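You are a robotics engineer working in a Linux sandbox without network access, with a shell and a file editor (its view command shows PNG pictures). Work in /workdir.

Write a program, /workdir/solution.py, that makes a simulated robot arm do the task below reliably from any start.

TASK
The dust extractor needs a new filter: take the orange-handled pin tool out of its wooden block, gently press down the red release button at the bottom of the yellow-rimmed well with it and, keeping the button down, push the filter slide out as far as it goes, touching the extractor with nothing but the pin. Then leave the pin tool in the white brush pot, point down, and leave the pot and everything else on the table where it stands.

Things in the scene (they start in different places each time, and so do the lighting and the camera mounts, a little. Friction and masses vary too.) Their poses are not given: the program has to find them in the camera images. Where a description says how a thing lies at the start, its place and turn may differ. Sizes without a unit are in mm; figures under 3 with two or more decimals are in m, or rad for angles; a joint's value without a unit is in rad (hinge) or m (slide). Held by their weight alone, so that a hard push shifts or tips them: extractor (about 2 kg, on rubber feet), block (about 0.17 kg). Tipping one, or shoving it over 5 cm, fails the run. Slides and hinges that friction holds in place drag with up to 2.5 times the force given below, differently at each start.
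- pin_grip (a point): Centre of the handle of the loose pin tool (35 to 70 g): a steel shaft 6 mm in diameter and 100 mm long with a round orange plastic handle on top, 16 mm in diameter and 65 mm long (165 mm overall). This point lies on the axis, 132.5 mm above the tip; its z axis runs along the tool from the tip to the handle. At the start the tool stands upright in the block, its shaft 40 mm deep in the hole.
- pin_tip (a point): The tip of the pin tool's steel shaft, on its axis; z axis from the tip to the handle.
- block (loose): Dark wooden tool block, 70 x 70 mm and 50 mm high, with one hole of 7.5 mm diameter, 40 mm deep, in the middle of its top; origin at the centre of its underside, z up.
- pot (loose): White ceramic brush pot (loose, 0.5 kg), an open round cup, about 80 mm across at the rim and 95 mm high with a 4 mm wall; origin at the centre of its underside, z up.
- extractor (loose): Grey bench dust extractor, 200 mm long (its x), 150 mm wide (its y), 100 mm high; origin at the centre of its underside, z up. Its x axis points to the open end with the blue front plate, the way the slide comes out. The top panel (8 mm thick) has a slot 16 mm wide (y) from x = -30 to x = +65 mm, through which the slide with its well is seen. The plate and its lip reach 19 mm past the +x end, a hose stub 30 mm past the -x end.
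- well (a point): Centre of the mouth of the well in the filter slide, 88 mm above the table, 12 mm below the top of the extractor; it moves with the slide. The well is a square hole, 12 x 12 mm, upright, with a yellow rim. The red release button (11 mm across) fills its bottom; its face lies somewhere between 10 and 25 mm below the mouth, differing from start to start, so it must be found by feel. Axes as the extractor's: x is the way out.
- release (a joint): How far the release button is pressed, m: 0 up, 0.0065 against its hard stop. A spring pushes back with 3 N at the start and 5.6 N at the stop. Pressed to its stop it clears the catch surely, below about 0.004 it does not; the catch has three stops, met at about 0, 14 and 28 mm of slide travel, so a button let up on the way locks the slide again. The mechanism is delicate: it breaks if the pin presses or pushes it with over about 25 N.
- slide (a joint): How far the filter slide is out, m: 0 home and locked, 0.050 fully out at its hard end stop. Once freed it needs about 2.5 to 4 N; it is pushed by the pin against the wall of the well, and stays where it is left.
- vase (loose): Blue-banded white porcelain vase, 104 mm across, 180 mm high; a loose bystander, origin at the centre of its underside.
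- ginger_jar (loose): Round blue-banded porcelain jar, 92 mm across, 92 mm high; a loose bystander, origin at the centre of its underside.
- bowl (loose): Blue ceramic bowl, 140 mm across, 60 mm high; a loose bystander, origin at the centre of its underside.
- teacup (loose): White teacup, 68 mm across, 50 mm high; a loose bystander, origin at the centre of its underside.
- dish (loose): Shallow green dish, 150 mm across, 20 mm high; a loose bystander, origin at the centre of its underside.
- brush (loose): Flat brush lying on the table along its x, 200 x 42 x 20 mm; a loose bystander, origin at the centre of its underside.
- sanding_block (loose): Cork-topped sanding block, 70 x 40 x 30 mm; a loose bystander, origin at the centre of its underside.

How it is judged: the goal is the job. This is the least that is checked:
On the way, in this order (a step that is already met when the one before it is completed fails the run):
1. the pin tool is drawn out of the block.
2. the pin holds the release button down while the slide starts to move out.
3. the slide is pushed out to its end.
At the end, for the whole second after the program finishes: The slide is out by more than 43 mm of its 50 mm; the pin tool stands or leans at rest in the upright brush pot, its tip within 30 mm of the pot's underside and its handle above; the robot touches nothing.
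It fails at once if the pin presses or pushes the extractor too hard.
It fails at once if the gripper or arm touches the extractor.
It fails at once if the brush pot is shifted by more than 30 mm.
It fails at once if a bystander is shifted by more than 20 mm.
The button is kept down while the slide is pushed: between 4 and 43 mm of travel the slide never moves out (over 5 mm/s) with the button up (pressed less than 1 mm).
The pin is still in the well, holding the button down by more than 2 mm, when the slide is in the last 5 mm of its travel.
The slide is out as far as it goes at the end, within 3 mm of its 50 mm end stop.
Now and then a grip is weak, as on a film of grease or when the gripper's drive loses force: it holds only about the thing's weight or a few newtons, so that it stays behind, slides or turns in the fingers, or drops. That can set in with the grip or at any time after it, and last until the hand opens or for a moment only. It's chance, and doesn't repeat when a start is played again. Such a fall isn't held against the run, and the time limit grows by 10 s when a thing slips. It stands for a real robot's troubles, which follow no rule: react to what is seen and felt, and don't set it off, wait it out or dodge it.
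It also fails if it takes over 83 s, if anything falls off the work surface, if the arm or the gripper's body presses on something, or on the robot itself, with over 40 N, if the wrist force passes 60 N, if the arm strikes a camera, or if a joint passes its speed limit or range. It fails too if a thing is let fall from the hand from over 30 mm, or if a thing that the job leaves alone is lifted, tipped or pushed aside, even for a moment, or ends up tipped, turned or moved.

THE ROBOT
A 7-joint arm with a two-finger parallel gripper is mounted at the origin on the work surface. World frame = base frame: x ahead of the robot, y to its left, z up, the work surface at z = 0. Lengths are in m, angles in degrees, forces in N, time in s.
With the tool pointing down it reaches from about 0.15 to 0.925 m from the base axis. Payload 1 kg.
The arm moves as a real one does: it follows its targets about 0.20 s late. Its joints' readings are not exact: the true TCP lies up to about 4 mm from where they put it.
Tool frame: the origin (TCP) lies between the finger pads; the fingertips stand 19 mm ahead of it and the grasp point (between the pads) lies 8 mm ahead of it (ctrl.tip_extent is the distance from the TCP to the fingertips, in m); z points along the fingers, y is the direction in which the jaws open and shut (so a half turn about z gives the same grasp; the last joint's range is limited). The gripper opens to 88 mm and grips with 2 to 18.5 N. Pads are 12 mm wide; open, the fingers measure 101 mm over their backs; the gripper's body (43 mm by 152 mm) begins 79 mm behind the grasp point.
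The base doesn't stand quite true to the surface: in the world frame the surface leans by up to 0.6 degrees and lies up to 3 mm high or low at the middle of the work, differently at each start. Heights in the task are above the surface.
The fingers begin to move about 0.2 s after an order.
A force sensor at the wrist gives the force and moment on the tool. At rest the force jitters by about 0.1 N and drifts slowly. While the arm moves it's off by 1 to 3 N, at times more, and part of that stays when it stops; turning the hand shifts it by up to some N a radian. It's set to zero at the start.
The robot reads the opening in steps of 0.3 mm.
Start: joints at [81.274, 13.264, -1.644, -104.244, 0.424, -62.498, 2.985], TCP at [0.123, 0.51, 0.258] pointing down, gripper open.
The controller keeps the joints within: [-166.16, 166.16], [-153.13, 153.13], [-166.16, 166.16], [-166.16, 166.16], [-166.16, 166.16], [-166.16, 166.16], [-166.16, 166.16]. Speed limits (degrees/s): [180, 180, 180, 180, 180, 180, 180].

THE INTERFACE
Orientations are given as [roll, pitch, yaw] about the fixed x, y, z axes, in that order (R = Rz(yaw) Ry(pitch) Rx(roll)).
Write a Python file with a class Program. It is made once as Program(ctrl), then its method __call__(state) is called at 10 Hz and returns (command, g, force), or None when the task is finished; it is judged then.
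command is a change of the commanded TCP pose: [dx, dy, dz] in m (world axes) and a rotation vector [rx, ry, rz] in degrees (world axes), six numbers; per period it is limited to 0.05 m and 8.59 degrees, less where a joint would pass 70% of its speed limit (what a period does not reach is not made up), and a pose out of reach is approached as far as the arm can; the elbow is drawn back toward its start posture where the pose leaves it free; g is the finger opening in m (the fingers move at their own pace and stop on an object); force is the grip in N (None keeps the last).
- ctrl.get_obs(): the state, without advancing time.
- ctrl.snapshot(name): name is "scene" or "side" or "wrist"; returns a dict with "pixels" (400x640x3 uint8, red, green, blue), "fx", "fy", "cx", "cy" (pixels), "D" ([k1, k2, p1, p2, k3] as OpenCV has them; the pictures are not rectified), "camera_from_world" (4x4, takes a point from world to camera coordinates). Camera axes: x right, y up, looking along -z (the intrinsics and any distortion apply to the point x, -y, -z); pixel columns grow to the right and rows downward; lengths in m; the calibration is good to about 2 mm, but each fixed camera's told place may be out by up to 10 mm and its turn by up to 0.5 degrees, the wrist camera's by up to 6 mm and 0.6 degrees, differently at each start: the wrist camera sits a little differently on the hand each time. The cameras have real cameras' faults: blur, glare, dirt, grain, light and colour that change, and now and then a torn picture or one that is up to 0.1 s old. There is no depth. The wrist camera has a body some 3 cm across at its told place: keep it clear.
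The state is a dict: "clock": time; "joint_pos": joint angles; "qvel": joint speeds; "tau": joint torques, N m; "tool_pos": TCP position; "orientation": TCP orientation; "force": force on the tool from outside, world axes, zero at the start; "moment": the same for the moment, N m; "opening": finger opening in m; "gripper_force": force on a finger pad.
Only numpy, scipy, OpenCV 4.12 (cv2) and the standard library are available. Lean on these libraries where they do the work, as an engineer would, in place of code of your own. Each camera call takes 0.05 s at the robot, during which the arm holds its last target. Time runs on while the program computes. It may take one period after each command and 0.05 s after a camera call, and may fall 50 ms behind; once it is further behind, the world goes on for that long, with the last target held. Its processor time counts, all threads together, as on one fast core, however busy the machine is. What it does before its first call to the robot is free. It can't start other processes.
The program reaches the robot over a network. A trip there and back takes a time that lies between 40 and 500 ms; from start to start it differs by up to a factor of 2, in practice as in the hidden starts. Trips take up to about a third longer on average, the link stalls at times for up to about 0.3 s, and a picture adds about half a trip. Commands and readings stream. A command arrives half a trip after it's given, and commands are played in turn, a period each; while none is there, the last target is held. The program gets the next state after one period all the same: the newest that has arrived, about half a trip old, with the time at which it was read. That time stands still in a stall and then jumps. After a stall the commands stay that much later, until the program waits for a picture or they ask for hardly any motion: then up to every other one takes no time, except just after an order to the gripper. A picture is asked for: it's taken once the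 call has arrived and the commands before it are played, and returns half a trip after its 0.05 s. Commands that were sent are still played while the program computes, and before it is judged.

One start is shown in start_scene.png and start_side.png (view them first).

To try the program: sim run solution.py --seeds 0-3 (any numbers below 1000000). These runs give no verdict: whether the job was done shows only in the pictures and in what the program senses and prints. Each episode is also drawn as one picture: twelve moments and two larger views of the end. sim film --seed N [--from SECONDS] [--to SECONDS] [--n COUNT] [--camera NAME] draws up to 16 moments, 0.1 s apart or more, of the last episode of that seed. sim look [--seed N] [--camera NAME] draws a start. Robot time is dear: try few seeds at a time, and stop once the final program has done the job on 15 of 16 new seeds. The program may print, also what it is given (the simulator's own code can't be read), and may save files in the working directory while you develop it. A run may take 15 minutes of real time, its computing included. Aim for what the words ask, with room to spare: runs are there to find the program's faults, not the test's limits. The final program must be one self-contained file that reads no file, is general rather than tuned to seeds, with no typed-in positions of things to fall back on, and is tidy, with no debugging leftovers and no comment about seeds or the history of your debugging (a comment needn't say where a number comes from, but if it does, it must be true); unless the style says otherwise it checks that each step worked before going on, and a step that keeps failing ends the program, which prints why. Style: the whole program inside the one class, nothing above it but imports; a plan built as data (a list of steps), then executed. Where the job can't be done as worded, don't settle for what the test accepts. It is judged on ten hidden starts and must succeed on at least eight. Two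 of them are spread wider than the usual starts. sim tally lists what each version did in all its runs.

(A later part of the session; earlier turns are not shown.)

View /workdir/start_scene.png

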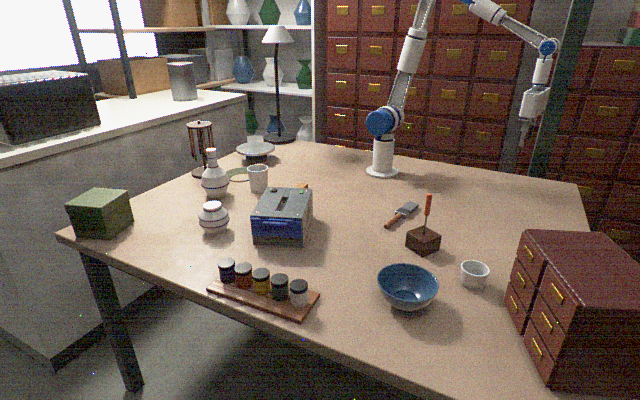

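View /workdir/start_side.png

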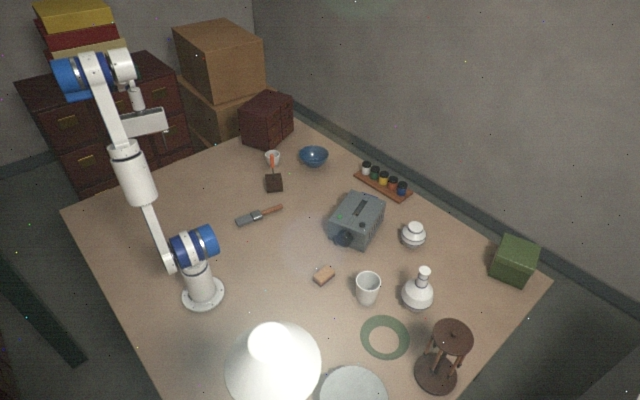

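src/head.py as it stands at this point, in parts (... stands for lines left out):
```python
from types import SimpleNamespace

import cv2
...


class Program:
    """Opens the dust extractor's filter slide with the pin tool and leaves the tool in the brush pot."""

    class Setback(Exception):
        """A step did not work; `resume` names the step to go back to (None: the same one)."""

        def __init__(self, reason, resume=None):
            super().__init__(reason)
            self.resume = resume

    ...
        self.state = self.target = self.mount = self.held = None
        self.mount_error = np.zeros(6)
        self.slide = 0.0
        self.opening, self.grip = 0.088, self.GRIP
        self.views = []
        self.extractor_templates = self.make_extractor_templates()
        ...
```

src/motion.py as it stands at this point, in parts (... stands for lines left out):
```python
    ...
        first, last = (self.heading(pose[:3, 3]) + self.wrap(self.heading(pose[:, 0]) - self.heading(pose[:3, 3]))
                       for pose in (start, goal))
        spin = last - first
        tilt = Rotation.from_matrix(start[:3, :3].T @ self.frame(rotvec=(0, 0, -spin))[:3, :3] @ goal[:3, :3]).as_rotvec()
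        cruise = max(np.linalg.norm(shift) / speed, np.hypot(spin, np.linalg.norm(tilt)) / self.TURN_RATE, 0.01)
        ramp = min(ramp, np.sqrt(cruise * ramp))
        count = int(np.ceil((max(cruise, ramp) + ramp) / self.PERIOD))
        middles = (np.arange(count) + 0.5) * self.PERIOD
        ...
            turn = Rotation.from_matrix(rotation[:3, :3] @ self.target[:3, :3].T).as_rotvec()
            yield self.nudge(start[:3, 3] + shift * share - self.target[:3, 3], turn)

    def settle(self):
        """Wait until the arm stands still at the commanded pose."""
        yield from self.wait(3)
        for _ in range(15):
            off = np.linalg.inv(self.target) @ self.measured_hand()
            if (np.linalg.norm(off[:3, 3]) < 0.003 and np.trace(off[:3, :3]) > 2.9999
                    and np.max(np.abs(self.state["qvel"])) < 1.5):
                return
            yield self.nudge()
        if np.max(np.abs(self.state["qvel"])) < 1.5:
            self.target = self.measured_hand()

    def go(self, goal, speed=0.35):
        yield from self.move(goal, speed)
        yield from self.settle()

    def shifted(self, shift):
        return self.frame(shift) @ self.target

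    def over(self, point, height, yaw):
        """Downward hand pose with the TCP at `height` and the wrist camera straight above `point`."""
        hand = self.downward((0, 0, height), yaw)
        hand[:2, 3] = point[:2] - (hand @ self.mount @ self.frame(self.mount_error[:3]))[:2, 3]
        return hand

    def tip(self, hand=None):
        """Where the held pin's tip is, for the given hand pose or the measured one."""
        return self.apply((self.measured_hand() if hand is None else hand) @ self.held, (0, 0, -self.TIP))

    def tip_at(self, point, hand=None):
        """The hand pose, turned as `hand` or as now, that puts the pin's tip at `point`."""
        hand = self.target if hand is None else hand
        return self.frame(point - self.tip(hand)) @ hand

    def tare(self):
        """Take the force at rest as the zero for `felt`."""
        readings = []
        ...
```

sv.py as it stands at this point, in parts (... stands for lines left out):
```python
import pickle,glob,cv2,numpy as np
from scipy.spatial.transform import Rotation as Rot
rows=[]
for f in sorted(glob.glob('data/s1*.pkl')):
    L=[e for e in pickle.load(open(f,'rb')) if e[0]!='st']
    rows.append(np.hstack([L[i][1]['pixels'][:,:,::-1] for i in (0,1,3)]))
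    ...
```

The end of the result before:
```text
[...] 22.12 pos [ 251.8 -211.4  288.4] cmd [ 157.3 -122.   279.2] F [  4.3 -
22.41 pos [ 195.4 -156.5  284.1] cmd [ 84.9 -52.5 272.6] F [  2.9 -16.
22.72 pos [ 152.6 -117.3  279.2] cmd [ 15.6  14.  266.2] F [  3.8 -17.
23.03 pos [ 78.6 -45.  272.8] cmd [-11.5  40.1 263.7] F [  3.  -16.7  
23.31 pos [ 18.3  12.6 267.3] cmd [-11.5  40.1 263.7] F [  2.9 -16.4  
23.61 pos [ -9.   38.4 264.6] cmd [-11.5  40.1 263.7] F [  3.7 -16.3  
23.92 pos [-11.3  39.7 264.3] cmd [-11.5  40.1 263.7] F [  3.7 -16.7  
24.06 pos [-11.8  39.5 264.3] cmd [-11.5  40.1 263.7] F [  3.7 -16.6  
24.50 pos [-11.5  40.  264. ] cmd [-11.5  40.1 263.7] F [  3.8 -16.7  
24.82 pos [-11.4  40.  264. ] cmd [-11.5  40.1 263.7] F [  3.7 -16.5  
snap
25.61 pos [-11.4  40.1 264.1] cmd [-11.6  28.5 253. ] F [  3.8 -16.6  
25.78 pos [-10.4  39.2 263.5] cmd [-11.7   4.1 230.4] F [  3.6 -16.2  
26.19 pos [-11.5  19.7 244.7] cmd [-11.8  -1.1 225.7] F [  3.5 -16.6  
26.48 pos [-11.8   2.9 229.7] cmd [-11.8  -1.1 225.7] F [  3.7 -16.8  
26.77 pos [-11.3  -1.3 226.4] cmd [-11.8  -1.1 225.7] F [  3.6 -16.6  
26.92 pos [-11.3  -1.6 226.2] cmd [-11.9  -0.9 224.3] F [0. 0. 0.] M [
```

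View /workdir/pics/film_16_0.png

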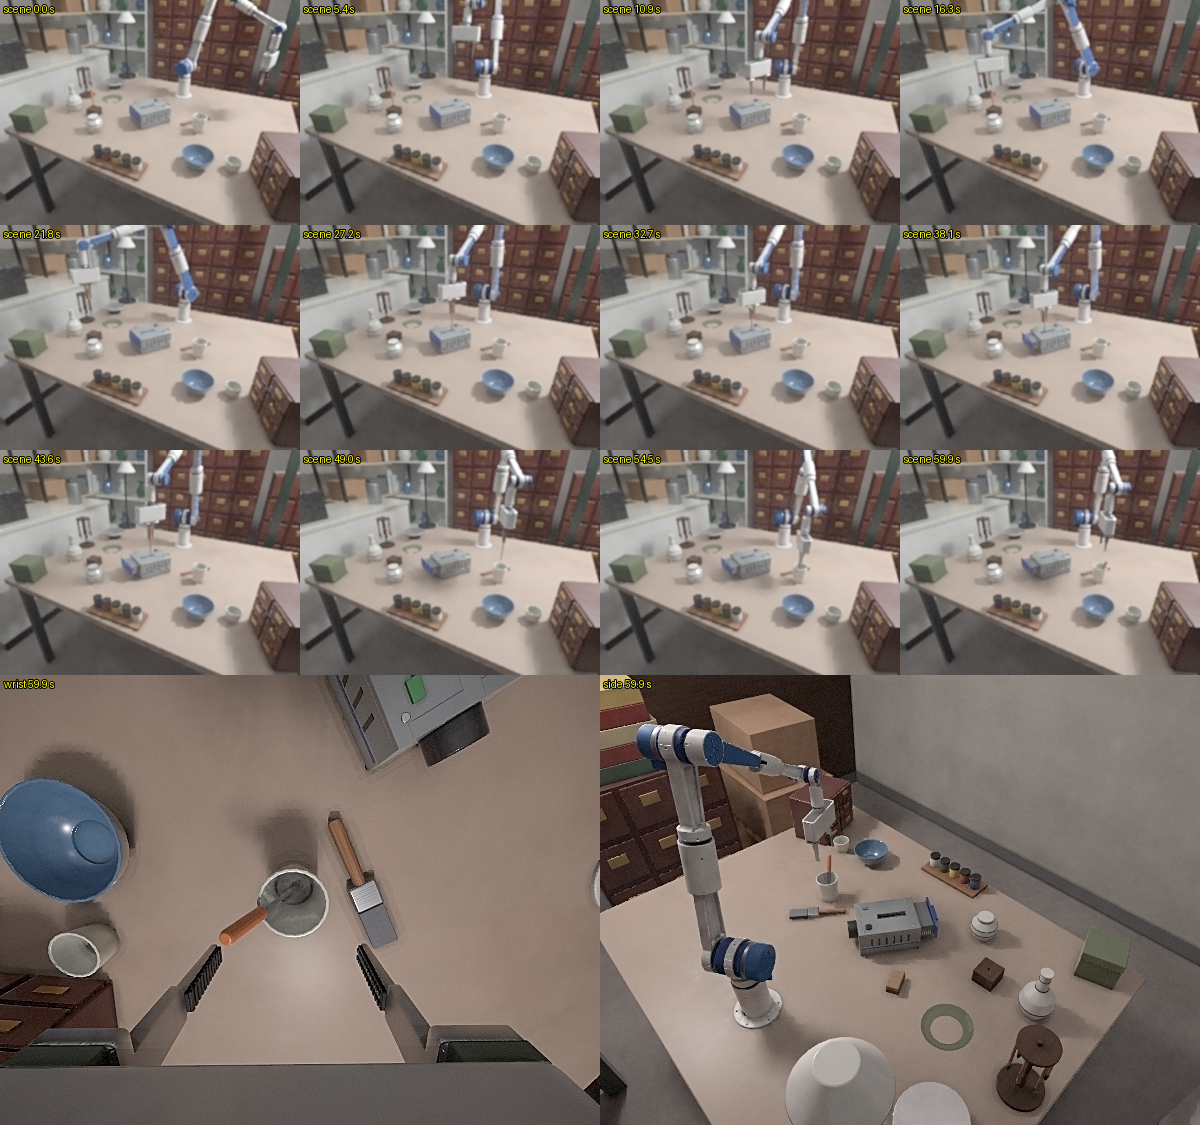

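```bash
cd /workdir; cat > src/head.py <<'E'
from collections import Counter
from types import SimpleNamespace

import cv2
import numpy as np
from scipy import fft
from scipy.optimize import least_squares
from scipy.spatial.transform import Rotation


class Program:
    """Opens the dust extractor's filter slide with the pin tool and leaves the tool in the brush pot.

    Things are found roughly from above, then measured by fitting their outlines to the wrist camera's
    pictures. The button, the slide's end stop and the pot's bottom are found by feel.
    Each step is a generator of commands. A step that did not work raises a Setback, which names the
    remedy: the plan to carry on with. Lengths are in m, angles in rad, forces in N.
    """

    class Setback(Exception):
        """A step did not work. `remedy` is a key for `replan`."""

        def __init__(self, reason, remedy="again"):
            super().__init__(reason)
            self.remedy = remedy

    # The pin. Its frame lies at the handle's centre, z from the tip to the handle.
    TIP, HALF_HANDLE = 0.1325, 0.0325
    HANDLE_PROFILE = ((0.0076, 0.0290), (0.0068, 0.0314), (0.005, 0.0325))  # (radius, z), as it looks
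    TIP_IN_BLOCK = 0.010

    # The extractor, in its own frame, and the pot.
    TOP = 0.100
    WELL = np.array([-0.012, 0, 0.088])  # the well's mouth with the slide at home
    SLOT_TRIM = 0.011                    # outer edge of the dark strips beside the slot
    STROKE, BUTTON_STROKE = 0.050, 0.0065
    POT_HEIGHT, POT_RADIUS = 0.095, 0.040

    # The robot.
    PERIOD = 0.1
    TURN_RATE = 1.35
    GRIP = 18.5
    GRIP_DEPTH = 0.0105    # TCP below the handle's centre: the pads then lie along the handle's length
    SENSOR_BEHIND = 0.167  # from the force sensor to the TCP
    CARRY_HEIGHT = 0.195   # of the pin's tip: above the tallest bystander
    ATTEMPTS = 4
    TIME_LIMIT, SLIP_ALLOWANCE = 83.0, 10.0

    # Vision.
    REACH = ((0.10, 0.85), (-0.60, 0.60))  # the part of the table that is searched
    EXTRACTOR_CELL, SPECTRUM = 0.005, (270, 180)
    MOUNT_SPREAD = np.array([0.004, 0.004, 0.004, 0.006, 0.006, 0.006])
    EDGE = 0.02      # the faintest edge that counts, as a share of the picture's brightness
    GOOD_FIT = 0.65  # the share of an outline that must lie on edges

    def __init__(self, ctrl):
        self.ctrl = ctrl
        self.state = None
        self.target = None              # commanded hand pose
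        self.opening = 0.088            # commanded finger opening
        self.zero = np.zeros(6)         # force and moment that count as no contact
        self.mount = None               # told pose of the wrist camera in the tool frame
        self.mount_error = np.zeros(6)
        self.views, self.fixed_views = [], []
        self.extractor = self.block = self.pot = None
        self.pin = None                 # the pin's pose in the world while it is not held
        self.held = None                # the pin's pose in the tool frame while it is held
        self.pin_view = None            # the picture from which the next grip was planned
        self.pot_floor = None           # height at which the pin's tip met the pot's bottom
        self.well = self.button = None  # the mouth, and the TCP's height when the button was met
        self.slide, self.slide_out = 0.0, False
        self.deadline = self.TIME_LIMIT
        self.failures = Counter()
        self.extractor_templates = self.make_extractor_templates()

        self.prepare = [self.survey, self.measure_extractor, self.choose_pin]
        self.fetch = [self.approach_pin, self.grip_pin, self.draw_pin]
        self.open_slide = [self.aim, self.find_button, self.press, self.push, self.withdraw]
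        self.put_away = [self.find_pot, self.lower_pin, self.let_go]
        self.plan = self.prepare + self.fetch + self.open_slide + self.put_away + [self.inspect]
        self.commands = self.execute()

    def __call__(self, state):
        self.state = state
        return next(self.commands, None)

    # ------------------------------------------------------------------ the plan

    def execute(self):
        self.target = self.measured_hand()
        while self.plan:
            step = self.plan.pop(0)
            print(f"{self.state['clock']:5.1f} s  {step.__name__}")
            try:
                for command in step():
                    yield command
                    if self.held is not None and self.state["opening"] < 0.008:
                        raise self.Setback("the pin has left the fingers", "search")
            except self.Setback as setback:
                self.failures[step] += 1
                if setback.remedy == "stop" or self.failures[step] >= self.ATTEMPTS:
                    print(f"Giving up in {step.__name__}: {setback}.")
                    return
                print(f"{self.state['clock']:5.1f} s    {setback}; remedy: {setback.remedy}")
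                self.plan = self.replan(step, setback.remedy)
        print("Finished: the slide is out and the pin is in the pot.")

    def replan(self, step, remedy):
        """The steps that finish the job after `step` met a setback."""
        finish = self.put_away + [self.inspect]
        rest = finish if self.slide_out else self.open_slide + finish
        search = [self.back_off] + ([self.inspect] if self.slide_out else [self.search_pin] + self.fetch + rest)
        return {
            "again": [step] + self.plan,
            "survey": self.prepare + self.fetch + rest,
            "other pin": [self.choose_pin] + self.fetch + rest,
            "search": search,
            "fetch": self.fetch + rest,
            "grip anew": [self.grip_pin, self.draw_pin] + rest,
            "grip anew in the well": [self.stand_pin, self.grip_pin] + self.open_slide[1:] + finish,
            "grip anew in the pot": self.put_away + [self.search_pin] + self.fetch + rest,
            "aim anew": [self.lift_clear] + rest,
            "press anew": self.open_slide[2:] + finish,
            "other pot": [self.lift_clear] + finish,
        }[remedy]

E
cat > src/steps.py <<'E'
    # ------------------------------------------------------------------ steps: looking round

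    def survey(self):
        """See the whole table from above."""
        self.fixed_views = [self.look("scene"), self.look("side")]
        if self.mount is None:
            self.look()
        side = 0.15 * (0, 1, -1, 0)[self.failures[self.measure_extractor]]
        yield from self.go(self.downward((0.36, side, 0.42), 0, np.radians(20)), 0.45)
        self.views.append(self.look())
        self.extractor = self.spot_extractor(self.views)

    def measure_extractor(self):
        """Two close views, half a turn apart, give the extractor's pose and the camera's mounting error."""
        well = self.apply(self.extractor, self.WELL)
        bearing = self.heading(well)
        middle = bearing + np.clip(self.wrap(2 * (self.heading(self.extractor[:, 0]) - bearing)) / 2, -0.6, 0.6)
        pin = self.spot_pin(self.fixed_views + self.views)[0]
        quarter = np.pi / 2 if self.heading(pin) > middle else -np.pi / 2
        for yaw in (middle - quarter, middle + quarter):
            yield from self.go(self.over(well, 0.235, yaw), 0.4)
            self.views.append(self.look())
        pose, share, error = self.fit(self.views[-2:], self.extractor_outline, self.extractor,
                                      (0.02, 0.02, 0.005, 0.008, 0.008, 0.1), (16, 8, 4, 2), calibrate=True)
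        if share < self.GOOD_FIT:
            raise self.Setback("the extractor's outline does not fit the pictures", "survey")
        self.extractor, self.mount_error = pose, error
        out = self.heading(pose[:, 0])
        # The jaws shut along the way out, so that the pads' length bears the push on the slide.
        self.work_yaw = min((out - np.pi / 2, out + np.pi / 2),
                            key=lambda yaw: abs(self.wrap(yaw - bearing - quarter / 3)))

    def choose_pin(self):
        """Take the likeliest place of the pin that has not been ruled out."""
        places = self.spot_pin(self.fixed_views + self.views)
        self.block = places[min(self.failures[self.approach_pin], len(places) - 1)]
        self.pin = self.frame((*self.block, self.TIP_IN_BLOCK + self.TIP))
        yield self.nudge()

    # ------------------------------------------------------------------ steps: taking the pin

    def approach_pin(self):
        """Measure the pin from close by and bring the open fingers in front of its handle."""
        in_block = self.pin_view is None
        self.opening = 0.044
        grasp = self.grasp_pose()
        hover = grasp @ self.frame((-0.03, 0, -0.095))
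        if hover[2, 3] < 0.2:
            yield from self.move(self.frame((0, 0, 0.24 - hover[2, 3])) @ hover)
        yield from self.go(hover, 0.45)
        view = self.look()
        self.views.append(view)
        if in_block:
            pose, share, _ = self.fit([view], self.handle_outline, self.pin,
                                      (0.02, 0.02, 0.002, 0.004, 0.004, 0.001), (16, 8, 4, 2))
        else:
            pose, share, _ = self.fit([self.pin_view, view], self.handle_outline, self.pin,
                                      (0.005, 0.005, 0.005, 0.05, 0.05, 0.001), (8, 4, 2))
        if share < self.GOOD_FIT:
            raise self.Setback("the pin's handle is not where it was expected", "other pin" if in_block else "search")
        self.pin, self.pin_view = pose, view
        yield from self.move(self.grasp_pose() @ self.frame((0, 0, -0.075)))

    def grip_pin(self):
        """Put the fingers round the handle, centre them on a last picture and shut them."""
        lying = self.pin[2, 2] < 0.7
        stand_off = self.frame((0, 0, 0.012 if lying else 0))
        yield from self.go(stand_off @ self.grasp_pose(), 0.15)
        view = self.look()
        view.clear[:] = 1
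        lean = 0.008 if self.pin[2, 2] > 0.9995 else 0.03
        pose, share, _ = self.fit([self.pin_view, view], self.handle_outline, self.pin,
                                  (0.01, 0.01, 0.005, lean, lean, 0.001), (12, 6, 3, 2))
        if share < self.GOOD_FIT:
            raise self.Setback("the handle is not between the fingers", "search")
        self.pin = pose
        error = (stand_off @ self.grasp_pose())[:3, 3] - self.measured_hand()[:3, 3]
        if np.linalg.norm(error * (1, 1, 0.3)) > 0.0013:
            yield from self.go(self.shifted(error))
        if lying:
            # On the table the fingertips feel for the surface; on anything else they keep clear of it.
            yield from self.tare()
            depth = 0.018 if pose[2, 3] < 0.025 else 0.011
            if (yield from self.feel_down(self.state["tool_pos"][2] - depth, 0.004)):
                yield from self.go(self.shifted((0, 0, self.state["tool_pos"][2] + 0.001 - self.target[2, 3])))
        self.opening = 0.0
        yield from self.wait(5)
        for _ in range(8):
            if self.state["gripper_force"] > 0.8 * self.GRIP:
                break
            yield self.nudge()
        view = self.look()
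        if self.state["opening"] < 0.013:
            raise self.Setback("the fingers missed the handle", "search")
        if self.state["gripper_force"] < 0.6 * self.GRIP:
            yield from self.release()
            raise self.Setback("the grip is weak")
        held = np.linalg.inv(view.hand) @ self.pin
        self.held = self.between_pads(held[0, 3], held[2, 3], self.skew(held))
        self.track_pin(view, self.handle_outline)

    def draw_pin(self):
        """Lift a little and see that the pin comes along before drawing it right out."""
        start, rise = self.target.copy(), 0.022
        yield from self.go(self.shifted((0, 0, rise)), 0.06)
        slip = self.track_pin(self.look(), self.handle_outline)
        if slip > 0.004 or self.state["gripper_force"] < 0.6 * self.GRIP:
            self.note_slip()
            yield from self.go(self.frame((0, 0, min(slip, rise))) @ start, 0.06)
            yield from self.release()
            raise self.Setback("the pin slides in the fingers", "grip anew")
        yield from self.move(self.shifted((0, 0, 0.03)), 0.12, 0.3)
        yield from self.move(self.shifted((0, 0, max(self.CARRY_HEIGHT - self.tip(self.target)[2], 0))), 0.3)

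    # ------------------------------------------------------------------ steps: the slide

    def aim(self):
        """Measure the pin's tip and the well in one picture, then bring the tip over the well."""
        if not self.fit_for_pushing():
            raise self.Setback("the pin is held too badly to push with", "grip anew in the pot")
        hand = self.pin_upright(self.work_yaw)
        across = self.downward((0, 0, 0), self.work_yaw)[:3, 0]
        beside = self.apply(self.extractor, self.WELL + (self.slide, 0, 0.055)) - 0.04 * across
        yield from self.go(self.tip_at(beside, hand))
        view = self.look()
        self.views.append(view)
        if self.track_pin(view, self.pin_outline) > 0.006:
            self.note_slip()
            raise self.Setback("the pin has moved in the fingers")
        pose, share, _ = self.fit([view], self.extractor_outline, self.extractor,
                                  (0.003, 0.003, 0.003, 0.004, 0.004, 0.02), (6, 3, 2))
        if share < self.GOOD_FIT:
            raise self.Setback("the extractor's outline does not fit the picture")
        self.extractor = pose
        travel = self.slide_travel(view)
        if travel is not None and self.slide > 0:
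            self.slide = travel
        sidestep = (0, 0.003, -0.003, 0)[self.failures[self.find_button]]
        self.well = self.apply(pose, self.WELL + (self.slide, 0, 0)) + sidestep * across
        yield from self.go(self.tip_at(self.well + (0, 0, 0.016)), 0.15)
        yield from self.tare()

    def find_button(self):
        """Feel down the well: slowly past the mouth, where the tip could meet the rim, then faster."""
        mouth = self.well[2] + self.state["tool_pos"][2] - self.tip()[2]
        self.button = yield from self.feel_down(mouth - 0.004, 0.004, self.well)
        if self.button is None:
            self.button = yield from self.feel_down(mouth - 0.031, 0.007)
        if self.button is None:
            raise self.Setback("the pin gives way in the fingers", "grip anew in the well")
        if self.button > mouth - 0.004:
            raise self.Setback("the tip has missed the well", "aim anew")

    def press(self):
        """Press the button through its stroke until its hard stop is felt."""
        stop = self.button - self.BUTTON_STROKE
        while self.target[2, 3] > stop - 0.0013 and self.felt()[2] < 10:
            yield self.nudge((0, 0, max(stop - 0.0014 - self.target[2, 3], -0.001)))
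        yield from self.wait(4)
        for _ in range(40):
            pressed = self.button - self.state["tool_pos"][2]
            if pressed > self.BUTTON_STROKE + 0.004 or self.grip_yields():
                raise self.Setback("the pin gives way in the fingers", "grip anew in the well")
            if self.felt()[2] > 7.2 and pressed > self.BUTTON_STROKE - 0.0015:
                return
            if self.felt()[2] > 11:
                break
            yield self.nudge((0, 0, -0.0002))
        raise self.Setback("the button does not go down", "aim anew")

    def push(self):
        """Push the slide out, holding the button on its stop, until the drag rises at the end stop."""
        out = self.extractor[:3, 0]
        home = self.apply(self.extractor, self.WELL)
        level = self.state["tool_pos"] @ self.extractor[:3, 2]
        drags, speed, setback = [], 0.0, self.Setback("the slide does not reach its end stop", "aim anew")
        for _ in range(150):
            travel, drag, pressure = (self.tip() - home) @ out, self.drag(), self.felt()[2]
            sunk = level - self.state["tool_pos"] @ self.extractor[:3, 2]
            if pressure < 4.5 or sunk > 0.003 or self.grip_yields():
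                setback = self.Setback("the pin gives way in the fingers", "grip anew in the well")
                break
            if travel < self.STROKE - 0.002:
                drags.append(drag)
            elif drag > (np.median(drags[-12:]) + 1.5 if len(drags) > 12 else 11) or travel > self.STROKE + 0.016:
                setback = None
                break
            if drag > 13.5:
                break
            speed = min(speed + 0.002, 0.014 if travel < self.STROKE - 0.008 else 0.005)
            ease = np.clip(6e-5 * (pressure - np.clip(pressure, 7.5, 9.5)), -1.5e-4, 3e-4 if sunk > -0.0007 else 0)
            yield self.nudge(out * speed * self.PERIOD + (0, 0, ease))
        # Take the load off the well's wall before anything else is done.
        self.slide = float(np.clip(travel - 0.003 - 0.0005 * drag, 0.001, self.STROKE))
        back = (self.tip(self.target) - home) @ out - (self.slide + 0.001)
        yield from self.move(self.shifted(-out * max(back, 0)), 0.03, 0.1)
        yield from self.wait(3)
        if setback:
            raise setback

    def withdraw(self):
        """Draw the pin out of the well and see how far the slide is out."""
        yield from self.lift_clear()
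        end = self.apply(self.extractor, self.WELL + (self.STROKE, 0, 0))
        across = self.downward((0, 0, 0), self.work_yaw)[:3, 0]
        yield from self.go(self.tip_at(end + (0, 0, 0.07) - 0.05 * across), 0.2)
        view = self.look()
        self.views.append(view)
        pose, share, _ = self.fit([view], self.extractor_outline, self.extractor,
                                  (0.005, 0.005, 0.003, 0.004, 0.004, 0.03), (8, 4, 2))
        if share >= self.GOOD_FIT:
            self.extractor = pose
        travel = self.slide_travel(view)
        if travel is None:
            raise self.Setback("the well's rim cannot be made out")
        self.slide = max(travel, 0.001)
        if travel < self.STROKE - 0.002:
            raise self.Setback(f"the slide is only {1000 * travel:.0f} mm out", "aim anew")
        self.slide_out = True

    # ------------------------------------------------------------------ steps: the pot

    def find_pot(self):
        """Measure the pot's rim from straight above."""
        yield from self.move(self.shifted((0, 0, max(self.CARRY_HEIGHT - 0.03 - self.tip(self.target)[2], 0))))
        if self.pot is not None:
            return
        places = self.spot_pot(self.views)
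        place = places[min(self.failures[self.lower_pin], len(places) - 1)]
        hand = self.over(place, 0, self.yaw_at(place))
        hand[2, 3] = max(self.CARRY_HEIGHT - self.tip(hand)[2], 0.3)
        yield from self.go(hand)
        view = self.look()
        self.views.append(view)
        self.track_pin(view, self.pin_outline)
        pose, share, _ = self.fit([view], self.rim_outline, self.frame((*place, 0)),
                                  (0.02, 0.02, 0.005, 0.005, 0.005, 0.001), (8, 4, 2))
        if share < self.GOOD_FIT or abs(pose[2, 3]) > 0.02:
            raise self.Setback("the pot's rim does not fit the picture")
        self.pot = pose

    def lower_pin(self):
        """Set the tip on the middle of the pot's bottom, leaning a little so that the pin settles on the rim."""
        centre = self.pot[:3, 3]
        if abs(self.skew(self.held)) < 0.3:
            hand = self.pin_upright(self.yaw_at(centre), 0.13)
        else:
            # A pin held askew needs a tilted hand: it tilts towards the middle of the table.
            side = np.sign(self.skew(self.held))
            yaw = self.heading(centre) - side * np.sign(centre[1]) * np.pi / 2
            hand = self.pin_upright(yaw, 0.25 * side)
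        height = 0.135 if np.linalg.norm(self.tip(self.target)[:2] - centre[:2]) < 0.15 else 0.17
        yield from self.move(self.tip_at(centre + (0, 0, height), hand))
        floor = centre[2] + 0.008 if self.pot_floor is None else self.pot_floor - 0.003
        yield from self.move(self.tip_at((*centre[:2], floor + 0.05)), 0.2, 0.3)
        yield from self.settle()
        self.track_pin(self.look(), self.handle_outline)
        yield from self.go(self.tip_at((*centre[:2], floor + 0.008)), 0.12)
        yield from self.tare()
        reach = self.state["tool_pos"][2] - self.tip()[2]
        contact = yield from self.feel_down(centre[2] - 0.006 + reach, 0.004)
        if contact is not None:
            self.pot_floor = contact - reach
            yield self.nudge((0, 0, contact - 0.0005 - self.target[2, 3]))
            yield from self.wait(2)

    def let_go(self):
        """Open the fingers, give the pin time to settle and draw the hand back along them."""
        yield from self.release()
        yield from self.wait(4)
        yield from self.move(self.target @ self.frame((0, 0, -0.085)), 0.2)

    def inspect(self):
        """See that the pin has come to rest in the pot."""
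        if self.pot_floor is not None and self.state["clock"] > self.deadline - 6:
            print("No time is left to inspect the pot.")
            return
        yield from self.search_pin()
        pot = self.spot_pot(self.views)[0] if self.pot is None else self.pot[:2, 3]
        tip = self.apply(self.pin, (0, 0, -self.TIP))
        if np.linalg.norm(tip[:2] - pot) > self.POT_RADIUS + 0.005 or self.pin[2, 2] < 0.6:
            raise self.Setback("the pin is not in the pot", "fetch")

    # ------------------------------------------------------------------ steps: putting things right

    def lift_clear(self):
        """Raise the tip straight up, gently at first, until it is above the extractor and the pot."""
        yield from self.move(self.shifted((0, 0, max(self.TOP + 0.025 - self.tip(self.target)[2], 0))), 0.1, 0.6)

    def stand_pin(self):
        """Stand the slipping pin on the button and open the fingers, to take a fresh grip."""
        self.note_slip()
        yield from self.settle()
        self.track_pin(self.look(), self.handle_outline)
        tip = self.tip()
        tip[2] += np.clip((self.felt()[2] - 3) / 400, 0, self.BUTTON_STROKE)
        yield from self.go(self.tip_at(tip, self.pin_upright(self.work_yaw)), 0.03)
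        yield from self.release()
        yield from self.wait(3)
        view = self.look()
        view.clear[:] = 1
        pose, share, _ = self.fit([view], self.handle_outline, self.pin,
                                  (0.002, 0.002, 0.005, 0.01, 0.01, 0.001), (8, 4, 2))
        if share < self.GOOD_FIT or pose[2, 2] < 0.998 or np.linalg.norm(pose[:2, 3] - self.pin[:2, 3]) > 0.006:
            raise self.Setback("the pin has tilted in the well", "search")
        self.pin, self.pin_view = pose, view
        self.well[:2] = self.apply(pose, (0, 0, -self.TIP))[:2]
        yield from self.tare()

    def back_off(self):
        """Open the hand and raise it clear of a pin that is no longer held."""
        self.note_slip()
        if self.held is not None:
            self.pin, self.held = self.measured_hand() @ self.held, None
        yield from self.wait(3)
        self.opening = 0.088 if self.state["opening"] < 0.008 else 0.06
        if self.target[2, 3] < 0.28:
            yield from self.move(self.target @ self.frame((0, 0, -0.08)), 0.2)

    def search_pin(self):
        """Find the pin, however it stands or lies, in two views from above where it was last known to be."""
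        attempt = self.failures[self.search_pin] + self.failures[self.inspect]
        centre, yaw = self.pin[:3, 3], self.yaw_at(self.pin[:3, 3], self.heading(self.target[:, 0]))
        hand = self.over(centre, max(0.27, centre[2] + 0.1, min(self.target[2, 3], 0.33)) + 0.05 * attempt, yaw)
        self.opening = 0.088
        views = []
        for side in (-0.045, 0.045):
            yield from self.go(hand @ self.frame((0.03, side, 0)))
            views.append(self.look())
        pose = self.triangulate_pin(views)
        if pose is None:
            raise self.Setback("the pin is nowhere to be seen")
        self.pin, self.pin_view = pose, views[-1]

    # ------------------------------------------------------------------ holding the pin

    def grasp_pose(self):
        """The hand pose that grips the pin where it is: along its axis, or aslant if it is lying."""
        centre, axis = self.pin[:3, 3], self.pin[:3, 2]
        lean, bearing, towards_tip = np.arccos(np.clip(axis[2], -1, 1)), self.heading(centre), self.heading(-axis)
        if axis[2] > 0.7:
            if lean < 0.06:
                hand = self.downward((0, 0, 0), self.yaw_at(centre))
            elif abs(self.wrap(towards_tip - bearing)) < 2:
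                hand = self.downward((0, 0, 0), towards_tip, lean)
            else:
                hand = self.downward((0, 0, 0), towards_tip + np.pi, -lean)
            above_rim = (self.POT_HEIGHT + 0.012 - centre[2]) / axis[2] + self.ctrl.tip_extent
            return self.frame(centre + axis * max(-self.GRIP_DEPTH, above_rim)) @ hand
        yaw = bearing + np.clip(self.wrap(towards_tip - bearing), -2.6, 2.6)
        options = []
        for pitch in (0.7, 0.55, 0.4):
            for station in (0.0, -0.015, 0.015):
                hand = self.downward((0, 0, 0), yaw, pitch)
                hand[:3, 3] = centre + axis * station - hand[:3, 2] * self.ctrl.tip_extent
                options.append((min(self.clearance(hand), 0.012), hand))
        room, hand = max(options, key=lambda option: option[0])
        if room < 0.004:
            raise self.Setback("the pin lies where the hand cannot reach it without touching something", "stop")
        return hand

    def clearance(self, hand):
        """The least distance from the hand, on its way in to this pose, to the extractor, pot and block."""
        boxes = (((-0.008, -0.03, -0.05), (0.008, 0.03, 0.0)), ((-0.014, -0.055, -0.071), (0.014, 0.055, -0.052)),
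                 ((-0.022, -0.076, -0.2), (0.022, 0.076, -0.071)), ((0.055, -0.012, -0.23), (0.095, 0.03, -0.11)))
        points = self.apply(hand, np.vstack([
            np.stack(np.meshgrid(*np.linspace(low, high, 7).T), axis=-1).reshape(-1, 3) for low, high in boxes]))
        x, y, z = self.apply(np.linalg.inv(self.extractor), points).T
        gaps = [np.max([-0.13 - x, x - 0.12 - self.slide, abs(y) - 0.075, z - self.TOP], axis=0)]
        pot = self.spot_pot(self.views)[0] if self.pot is None else self.pot[:2, 3]
        for centre, radius, height in ((pot, self.POT_RADIUS, self.POT_HEIGHT), (self.block, 0.045, 0.05)):
            gaps.append(np.maximum(np.linalg.norm(points[:, :2] - centre, axis=1) - radius, points[:, 2] - height))
        return np.min(gaps)

    def between_pads(self, x, z, skew):
        """Tool-frame pose of a gripped pin whose tip is swung towards the camera by `skew`."""
        return self.frame((x, 0, z), (0, skew, 0)) @ self.frame(rotvec=(np.pi, 0, 0))

    @staticmethod
    def skew(held):
        return np.arctan2(-held[0, 2], -held[2, 2])

    def fit_for_pushing(self):
        return abs(self.skew(self.held)) < 0.17 and self.held[2, 3] < 0.012

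    def track_pin(self, view, outline):
        """Measure the held pin afresh; returns how far its tip has moved in the tool frame."""
        before = self.held
        x, z, skew = before[0, 3], before[2, 3], self.skew(before)
        pose, share, _ = self.fit([view], outline, before, (0.0004, 0.001, 0.01, 0.004, 0.01, 0.001), (6, 3, 2),
                                  in_hand=True)
        for slid, turned in ((0, 0), (0.02, 0), (-0.015, 0), (0.04, 0), (0, 0.25), (0, -0.25), (0.02, 0.25),
                             (0.02, -0.25), (0, -0.6)):
            if share > 0.8:
                break
            guess = self.fit([view], self.handle_outline, self.between_pads(x, z + slid, skew + turned),
                             (0.001, 0.001, 0.02, 0.004, 0.1, 0.001), (20, 8), in_hand=True)[0]
            other, other_share, _ = self.fit([view], outline, guess, (0.001, 0.001, 0.01, 0.004, 0.03, 0.001),
                                             (6, 3, 2), in_hand=True)
            if other_share > share + 0.08:
                pose, share = other, other_share
        if share < 0.5:
            return 0.0
        self.held = pose
        measure = (0, 0, -self.TIP if outline == self.pin_outline else 0)
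        return np.linalg.norm(self.apply(pose, measure) - self.apply(before, measure))

    def grip_yields(self):
        return self.state["gripper_force"] < 0.5 * self.GRIP or self.state["opening"] > 0.0195

    def note_slip(self):
        self.deadline = self.TIME_LIMIT + self.SLIP_ALLOWANCE

    def release(self):
        """Open the fingers, leaving the pin where it is."""
        if self.held is not None:
            self.pin, self.held = self.measured_hand() @ self.held, None
        self.opening = 0.04
        yield from self.wait(5)

E
python3 - <<'E'
s=open('src/motion.py').read()
a=s.index("    def settle"); b=s.index("    def shifted")
s=s[:a]+'''    def settle(self):
        """Wait until the hand stands still; returns whether it stands at the commanded pose."""
        yield from self.wait(2)
        for _ in range(15):
            clock, before = self.state["clock"], self.measured_hand()
            yield self.nudge()
            elapsed, hand = self.state["clock"] - clock, self.measured_hand()
            if elapsed > 0 and self.apart(before, hand) < 0.022 * elapsed and self.apart(hand, self.target) < 0.004:
                return True
        return False

    def go(self, goal, speed=0.35):
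        """Move and settle, making up once for anything the arm did not follow."""
        yield from self.move(goal, speed)
        if not (yield from self.settle()):
            self.target = self.measured_hand()
            yield from self.move(goal, speed)
            yield from self.settle()

    @staticmethod
    def apart(first, second):
        """Distance between two poses, a turn counting as the arc it makes at 0.2 m."""
        difference = first - second
        return np.linalg.norm(difference[:3, 3]) + 0.2 * np.linalg.norm(difference[:3, :3]) / np.sqrt(2)

    def yaw_at(self, place, wanted=None):
        """The yaw nearest to the one wanted (by default that for the well) that is easy to reach at `place`."""
        bearing = self.heading(place)
        return bearing + np.clip(self.wrap((self.work_yaw if wanted is None else wanted) - bearing), -2.2, 2.2)

    def pin_upright(self, yaw, lean=0.0):
        """Hand pose that holds the pin upright, or with its tip swung by `lean` towards `yaw`."""
        return self.downward((0, 0, 0), yaw, lean - self.skew(self.held))

'''+s[b:]
s=s[:s.index("    def tare")]+'''    # ------------------------------------------------------------------ feeling

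    def wrench(self):
        return np.concatenate([self.state["force"], self.state["moment"]])

    def tare(self):
        """Take the present force and moment as no contact."""
        readings = []
        for _ in range(3):
            yield self.nudge()
            readings.append(self.wrench())
        self.zero = np.mean(readings, axis=0)

    def felt(self):
        return self.wrench() - self.zero

    def drag(self):
        """The slide's resistance, from the moment about the wrist, which is steadier than the force."""
        lever = self.SENSOR_BEHIND + self.held[2, 3] + self.TIP
        return self.felt()[3:] @ self.extractor[:3, 1] / lever

    def feel_down(self, floor, lead, centre=None):
        """Lower the hand until it meets something; returns the TCP's height just before, or None at `floor`.

        The command never runs more than `lead` ahead of the arm, which bounds the force however late the
        readings come. With `centre` the pin's tip is kept over that point until it is down to it."""
        free = self.state["tool_pos"][2]
        for _ in range(100):
            height = self.state["tool_pos"][2]
            if self.felt()[2] > 1.8:
                return free
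            if height < floor:
                break
            free = height
            step = np.array([0, 0, -np.clip(lead - (height - self.target[2, 3]), 0, lead / 6)])
            if centre is not None and self.tip()[2] > centre[2]:
                step[:2] = 0.06 * (centre - self.tip())[:2]
            yield self.nudge(step)
        return None

'''
s=s.replace("self.opening, self.grip","self.opening, self.GRIP")
s=s.replace("""        tilt = Rotation.from_matrix(start[:3, :3].T @ self.frame(rotvec=(0, 0, -spin))[:3, :3] @ goal[:3, :3]).as_rotvec()
        cruise = max(np.linalg.norm(shift) / speed, np.hypot(spin, np.linalg.norm(tilt)) / self.TURN_RATE, 0.01)
""","""        unspun = self.frame(rotvec=(0, 0, -spin)) @ goal
        tilt = Rotation.from_matrix(start[:3, :3].T @ unspun[:3, :3]).as_rotvec()
        cruise = max(np.linalg.norm(shift) / speed, np.hypot(spin, np.linalg.norm(tilt)) / self.TURN_RATE, 0.001)
""")
open('src/motion.py','w').write(s)

s=open('src/vision.py').read()
s=s.replace('''"""The best places of a plan-view score, at least 5 cm apart, as (score, xy, (row, column))."""''','''"""The best places (x, y) of a plan-view score, at least 5 cm apart."""''')
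s=s.replace("_, value, _, (column, row) = cv2.minMaxLoc(score)","column, row = cv2.minMaxLoc(score)[3]")
s=s.replace("found.append((value, np.array(self.REACH)[:, 0] + cell * np.array([column, row]), (row, column)))","found.append(np.array(self.REACH)[:, 0] + cell * np.array([column, row]))")
s=s.replace("return self.peaks(np.exp((votes + np.log(0.03)) / (weights + 1)), cell, 3)","return self.peaks((votes + np.log(0.03)) / (weights + 1), cell, 3)")
a=s.index("        best = np.argmax(scores, axis=0)"); b=s.index("    def make_extractor_templates")
s=s[:a]+'''        place = self.peaks(scores.max(axis=0), cell, 1)[0]
        return self.frame((*place, 0), (0, 0, turns[np.argmax(scores.max(axis=(1, 2)))]))

'''+s[b:]
a=s.index("    def spot_pot"); b=s.index("    # ------------------------------------------------------------------ fitting")
s=s[:a]+'''    def spot_pot(self, views):
        """Places where the wrist views agree on a white ring, free of blue, of the rim's size and height."""
        cell, votes, weights = 0.003, 0, 0
        spokes, square = self.ring(1 / cell, 0, 16)[:, :2], np.ones((3, 3), np.uint8)

        def at(layer, offset):
            return np.roll(layer, -np.round(offset[::-1]).astype(int), axis=(0, 1))

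        for view in views:
            logs = np.log(view.image / view.table + 0.1).astype(np.float32)
            logs = self.plan_view(view, logs, self.POT_HEIGHT, cell)
            bluish = logs[..., 2] - logs[..., 0]
            pale = 0.5 * (logs.min(axis=2) + logs[..., 2]) + 0.25 * bluish
            crest = cv2.dilate(pale, square)
            white = np.clip(2 + 4 * crest, 0, 1) * np.clip(0.6 + 4 * cv2.dilate(bluish, square), 0, 1)
            blue = cv2.dilate(np.clip(bluish - 0.45, 0, 0.3), square)
            score = 0
            for spoke in spokes:
                rim = at(crest, 0.038 * spoke)
                outer, inner = (np.clip(rim - at(pale, radius * spoke), 0, 0.2) for radius in (0.048, 0.028))
                score += at(white, 0.038 * spoke) * (outer + inner + 2 * np.minimum(outer, inner))
                score -= 2 * at(blue, 0.038 * spoke)
            seen = cv2.blur(self.plan_view(view, view.clear, self.POT_HEIGHT, cell), (27, 27)) ** 4
            votes, weights = votes + seen * score / len(spokes), weights + seen
        return self.peaks(votes / (weights + 0.5), cell, 3)

    def orange_blobs(self, view):
        """The most strongly orange patches of a view, as (strength, centre, end-to-end vector) in pixels."""
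        orange = self.orangeness(view, 41) * view.clear
        count, labels, stats, centres = cv2.connectedComponentsWithStats((orange > 0.3).astype(np.uint8))
        blobs = []
        for label in np.flatnonzero((stats[:, 4] > 25) & (stats[:, 4] < 2500)):
            rows, columns = np.nonzero(labels == label)
            variances, directions = np.linalg.eigh(np.cov(columns, rows))
            span = np.sqrt(12 * variances[1]) - 0.5 * np.sqrt(12 * variances[0])
            blobs.append((orange[rows, columns].mean(), centres[label], directions[:, 1] * span))
        return sorted(blobs, key=lambda blob: -blob[0])[:8]

    def triangulate_pin(self, views):
        """The pin's pose from a pair of orange patches that is the handle in two views, or None."""
        matrices = [view.K @ np.linalg.inv(self.camera(view))[:3] for view in views]
        axes = np.vstack([self.ring(np.sin(lean), np.cos(lean), 72) for lean in np.radians(np.arange(0, 110, 5))])
        guesses = []
        for pair in product(*(self.orange_blobs(view) for view in views)):
            point = cv2.triangulatePoints(*matrices, pair[0][1], pair[1][1])[:, 0]
            centre, misfit = point[:3] / point[3], 0
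            for view, (_, middle, span) in zip(views, pair):
                ends = self.project(view, centre + np.array([axes, -axes]) * self.HALF_HANDLE)
                misfit += np.minimum(*(np.linalg.norm(ends[0] - ends[1] + way * span, axis=1) for way in (-1, 1)))
                misfit += 2 * np.linalg.norm(self.project(view, centre) - middle)
            if -0.02 < centre[2] < 0.24:
                guesses.append((misfit.min() - 30 * (pair[0][0] + pair[1][0]), centre, axes[np.argmin(misfit)]))
        best, best_share = None, 0.55
        for _, centre, axis in sorted(guesses, key=lambda guess: guess[0])[:3]:
            for way in (axis, -axis)[:1 if axis[2] > 0.4 else 2]:
                pose = self.frame(centre, Rotation.align_vectors([way], [(0, 0, 1)])[0].as_rotvec())
                spread = (0.01, 0.01, 0.01, 0.2, 0.2, 0.001)
                pose, share, _ = self.fit(views, self.handle_outline, pose, spread, (8, 4, 2))
                if share >= self.GOOD_FIT:
                    if axis[2] <= 0.7:
                        pose, share, _ = self.fit(views, self.pin_outline, pose, spread, (4, 2))
                    if share > best_share:
                        best, best_share = pose, share
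            if best is not None:
                break
        return best

'''+s[b:]
s=s.replace('''    def orangeness(self, view):
        """How much more orange each pixel is than its surroundings."""''','''    @staticmethod
    def orangeness(view, width=15):
        """How much more orange each pixel is than its surroundings, for patches up to `width` pixels wide."""''').replace("np.ones((15, 15), np.uint8)","np.ones((width, width), np.uint8)")
s=s.replace("""            self.mask_hand(view)
        return view""","""            self.mask_hand(view)
        view.table = self.table_colour(view)
        return view""")
s=s.replace("float(self.table_colour(view).mean())","float(view.table.mean())").replace("""            colour = self.table_colour(view)
            logs = np.log(view.image / colour + 0.1)""","""            logs = np.log(view.image / view.table + 0.1)""").replace("red, green, blue = self.table_colour(view)","red, green, blue = view.table").replace("/ self.table_colour(view)).T","/ view.table).T")
s=s.replace("    def orange_mix(self, view):","    @staticmethod\n    def orange_mix(view):")
s=s.replace("""        return np.median(self.plan_view(view, view.image, 0, 0.02)[seen], axis=0) + 1""","""        pixels = self.plan_view(view, view.image, 0, 0.02)[seen] if seen.sum() > 50 else view.image[:200].reshape(-1, 3)
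        return np.median(pixels, axis=0) + 1""")
s=s.replace("np.concatenate([np.arcsinh(misfit(x, matches) / soft), x])","np.concatenate([0.6 * np.arcsinh(misfit(x, matches) / soft), x])")
open('src/vision.py','w').write(s)
s=open('src/head.py').read()
s=s.replace("from types import","from itertools import product\nfrom types import").replace("        self.well = self.button","        self.work_yaw = None            # the hand's yaw at the well\n        self.well = self.button")
open('src/head.py','w').write(s)

s=open('src/dev.py').read()
s+='''    def fit(s, views, outline, pose, spread, reaches, **k):
        r = super().fit(views, outline, pose, spread, reaches, **k)
        print('        fit', outline.__name__, len(views), r[0][:3,3], r[0][:3,2], round(r[1],2), r[2] if k.get('calibrate') else '', 'hand' if k.get('in_hand') else '')
        return r
    def slide_travel(s, v):
        r = super().slide_travel(v); print('        travel', r); return r
'''
open('src/dev.py','w').write(s)
E
sh build.sh
cat > t.py <<'E'
from off import *
Program.ctrl=None
def peaks(self,score,cell,count):
    r=pk(self,score,cell,count); self.sc=[round(float(score[int(round((p[1]+.6)/cell)),int(round((p[0]-.1)/cell))]),2) for p in r]; return r
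pk=Program.peaks; Program.peaks=peaks
for f in sorted(glob.glob('data/s1*.pkl')):
    P,V=load(f); print(f,P.spot_pot(V[3:]),P.sc)
for f in sorted(glob.glob('data/r*.pkl')):
    P,V=load(f); t=time.time(); W=[V[i] for i in (3,4,5,6)]; print(f,P.spot_pot(W),P.sc,time.time()-t); print('    ',P.spot_pin(V[:2]+V[3:6]),P.sc)
    t=time.time(); p=P.triangulate_pin([V[3],V[6]]); print('   tri',None if p is None else (p[:3,3],p[:3,2]),time.time()-t, [round(float(b[0]),2) for b in P.orange_blobs(V[6])],[round(float(b[0]),2) for b in P.orange_blobs(V[-1])])
E
python3 t.py
```

```text
data/s1799215742670.pkl [array([0.382, 0.393]), array([0.553, 0.384]), array([0.373, 0.084])] [0.53, 0.22, 0.2]
data/s1799215745760.pkl [array([0.484, 0.27 ]), array([0.568, 0.447]), array([ 0.715, -0.243])] [0.47, 0.2, 0.19]
data/s1799215746960.pkl [array([0.478, 0.429]), array([0.547, 0.315]), array([0.58 , 0.366])] [0.51, 0.26, 0.25]
data/s1799215749397.pkl [array([0.439, 0.246]), array([0.64 , 0.432]), array([ 0.571, -0.555])] [0.29, 0.18, 0.16]
data/s1799215761940.pkl [array([0.46 , 0.276]), array([ 0.727, -0.276]), array([ 0.565, -0.558])] [0.44, 0.21, 0.2]
data/s1799215765037.pkl [array([ 0.568, -0.246]), array([0.619, 0.372]), array([ 0.616, -0.228])] [0.44, 0.2, 0.19]
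data/s1799215766049.pkl [array([ 0.415, -0.183]), array([0.634, 0.39 ]), array([ 0.535, -0.495])] [0.4, 0.21, 0.2]
data/s1799215770310.pkl [array([0.484, 0.243]), array([0.628, 0.39 ]), array([ 0.643, -0.258])] [0.51, 0.22, 0.19]
data/r216576477.pkl [array([0.388, 0.387]), array([0.115, 0.036]), array([0.55 , 0.375])] [0.57, 0.26, 0.24] 0.347686767578125
     [array([ 0.564, -0.32 ]), array([0.728, 0.528]), array([0.66 , 0.532])] [-1.17, -1.95, -1.98]
   tri None 0.5337133407592773 [0.44, 0.39, 0.38, 0.36, 0.35, 0.34, 0.33, 0.32] [0.52, 0.45, 0.4, 0.35, 0.32]
data/r217014853.pkl [array([0.487, 0.267]), array([ 0.118, -0.021]), array([0.625, 0.219])] [0.45, 0.2, 0.19] 0.3997621536254883
     [array([ 0.476, -0.36 ]), array([ 0.432, -0.032]), array([0.828, 0.556])] [-1.14, -1.63, -1.68]
   tri (array([ 0.4747, -0.3608,  0.1431]), array([ 0.0032, -0.0033,  1.    ])) 0.16862106323242188 [0.44, 0.43, 0.38] [0.46, 0.42, 0.35, 0.32]
data/r217051301.pkl [array([0.448, 0.243]), array([0.637, 0.423]), array([ 0.13 , -0.015])] [0.37, 0.19, 0.19] 0.29274868965148926
     [array([ 0.572, -0.404]), array([0.788, 0.572]), array([ 0.456, -0.044])] [-1.25, -1.94, -2.03]
   tri (array([ 0.574 , -0.4028,  0.1356]), array([0.0083, 0.0233, 0.9997])) 0.18145990371704102 [0.37, 0.36] [0.36, 0.32, 0.31]
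data/r217062652.pkl [array([0.487, 0.435]), array([0.559, 0.372]), array([0.547, 0.321])] [0.52, 0.25, 0.24] 0.3192470073699951
     [array([ 0.364, -0.416]), array([0.78 , 0.564]), array([0.828, 0.556])] [-1.29, -1.9, -1.99]
   tri (array([ 0.3598, -0.4272,  0.1411]), array([0.0039, 0.0133, 0.9999])) 0.09856343269348145 [0.39] [0.35, 0.35, 0.34]
data/r217064153.pkl [array([0.388, 0.387]), array([0.115, 0.036]), array([0.55 , 0.378])] [0.57, 0.27, 0.24] 0.30503320693969727
     [array([ 0.564, -0.32 ]), array([0.728, 0.528]), array([0.724, 0.576])] [-1.16, -1.95, -1.97]
   tri (array([ 0.5613, -0.3183,  0.1448]), array([ 0.0133, -0.0069,  0.9999])) 0.18680524826049805 [0.39, 0.39, 0.37, 0.33] [0.44, 0.33]
```

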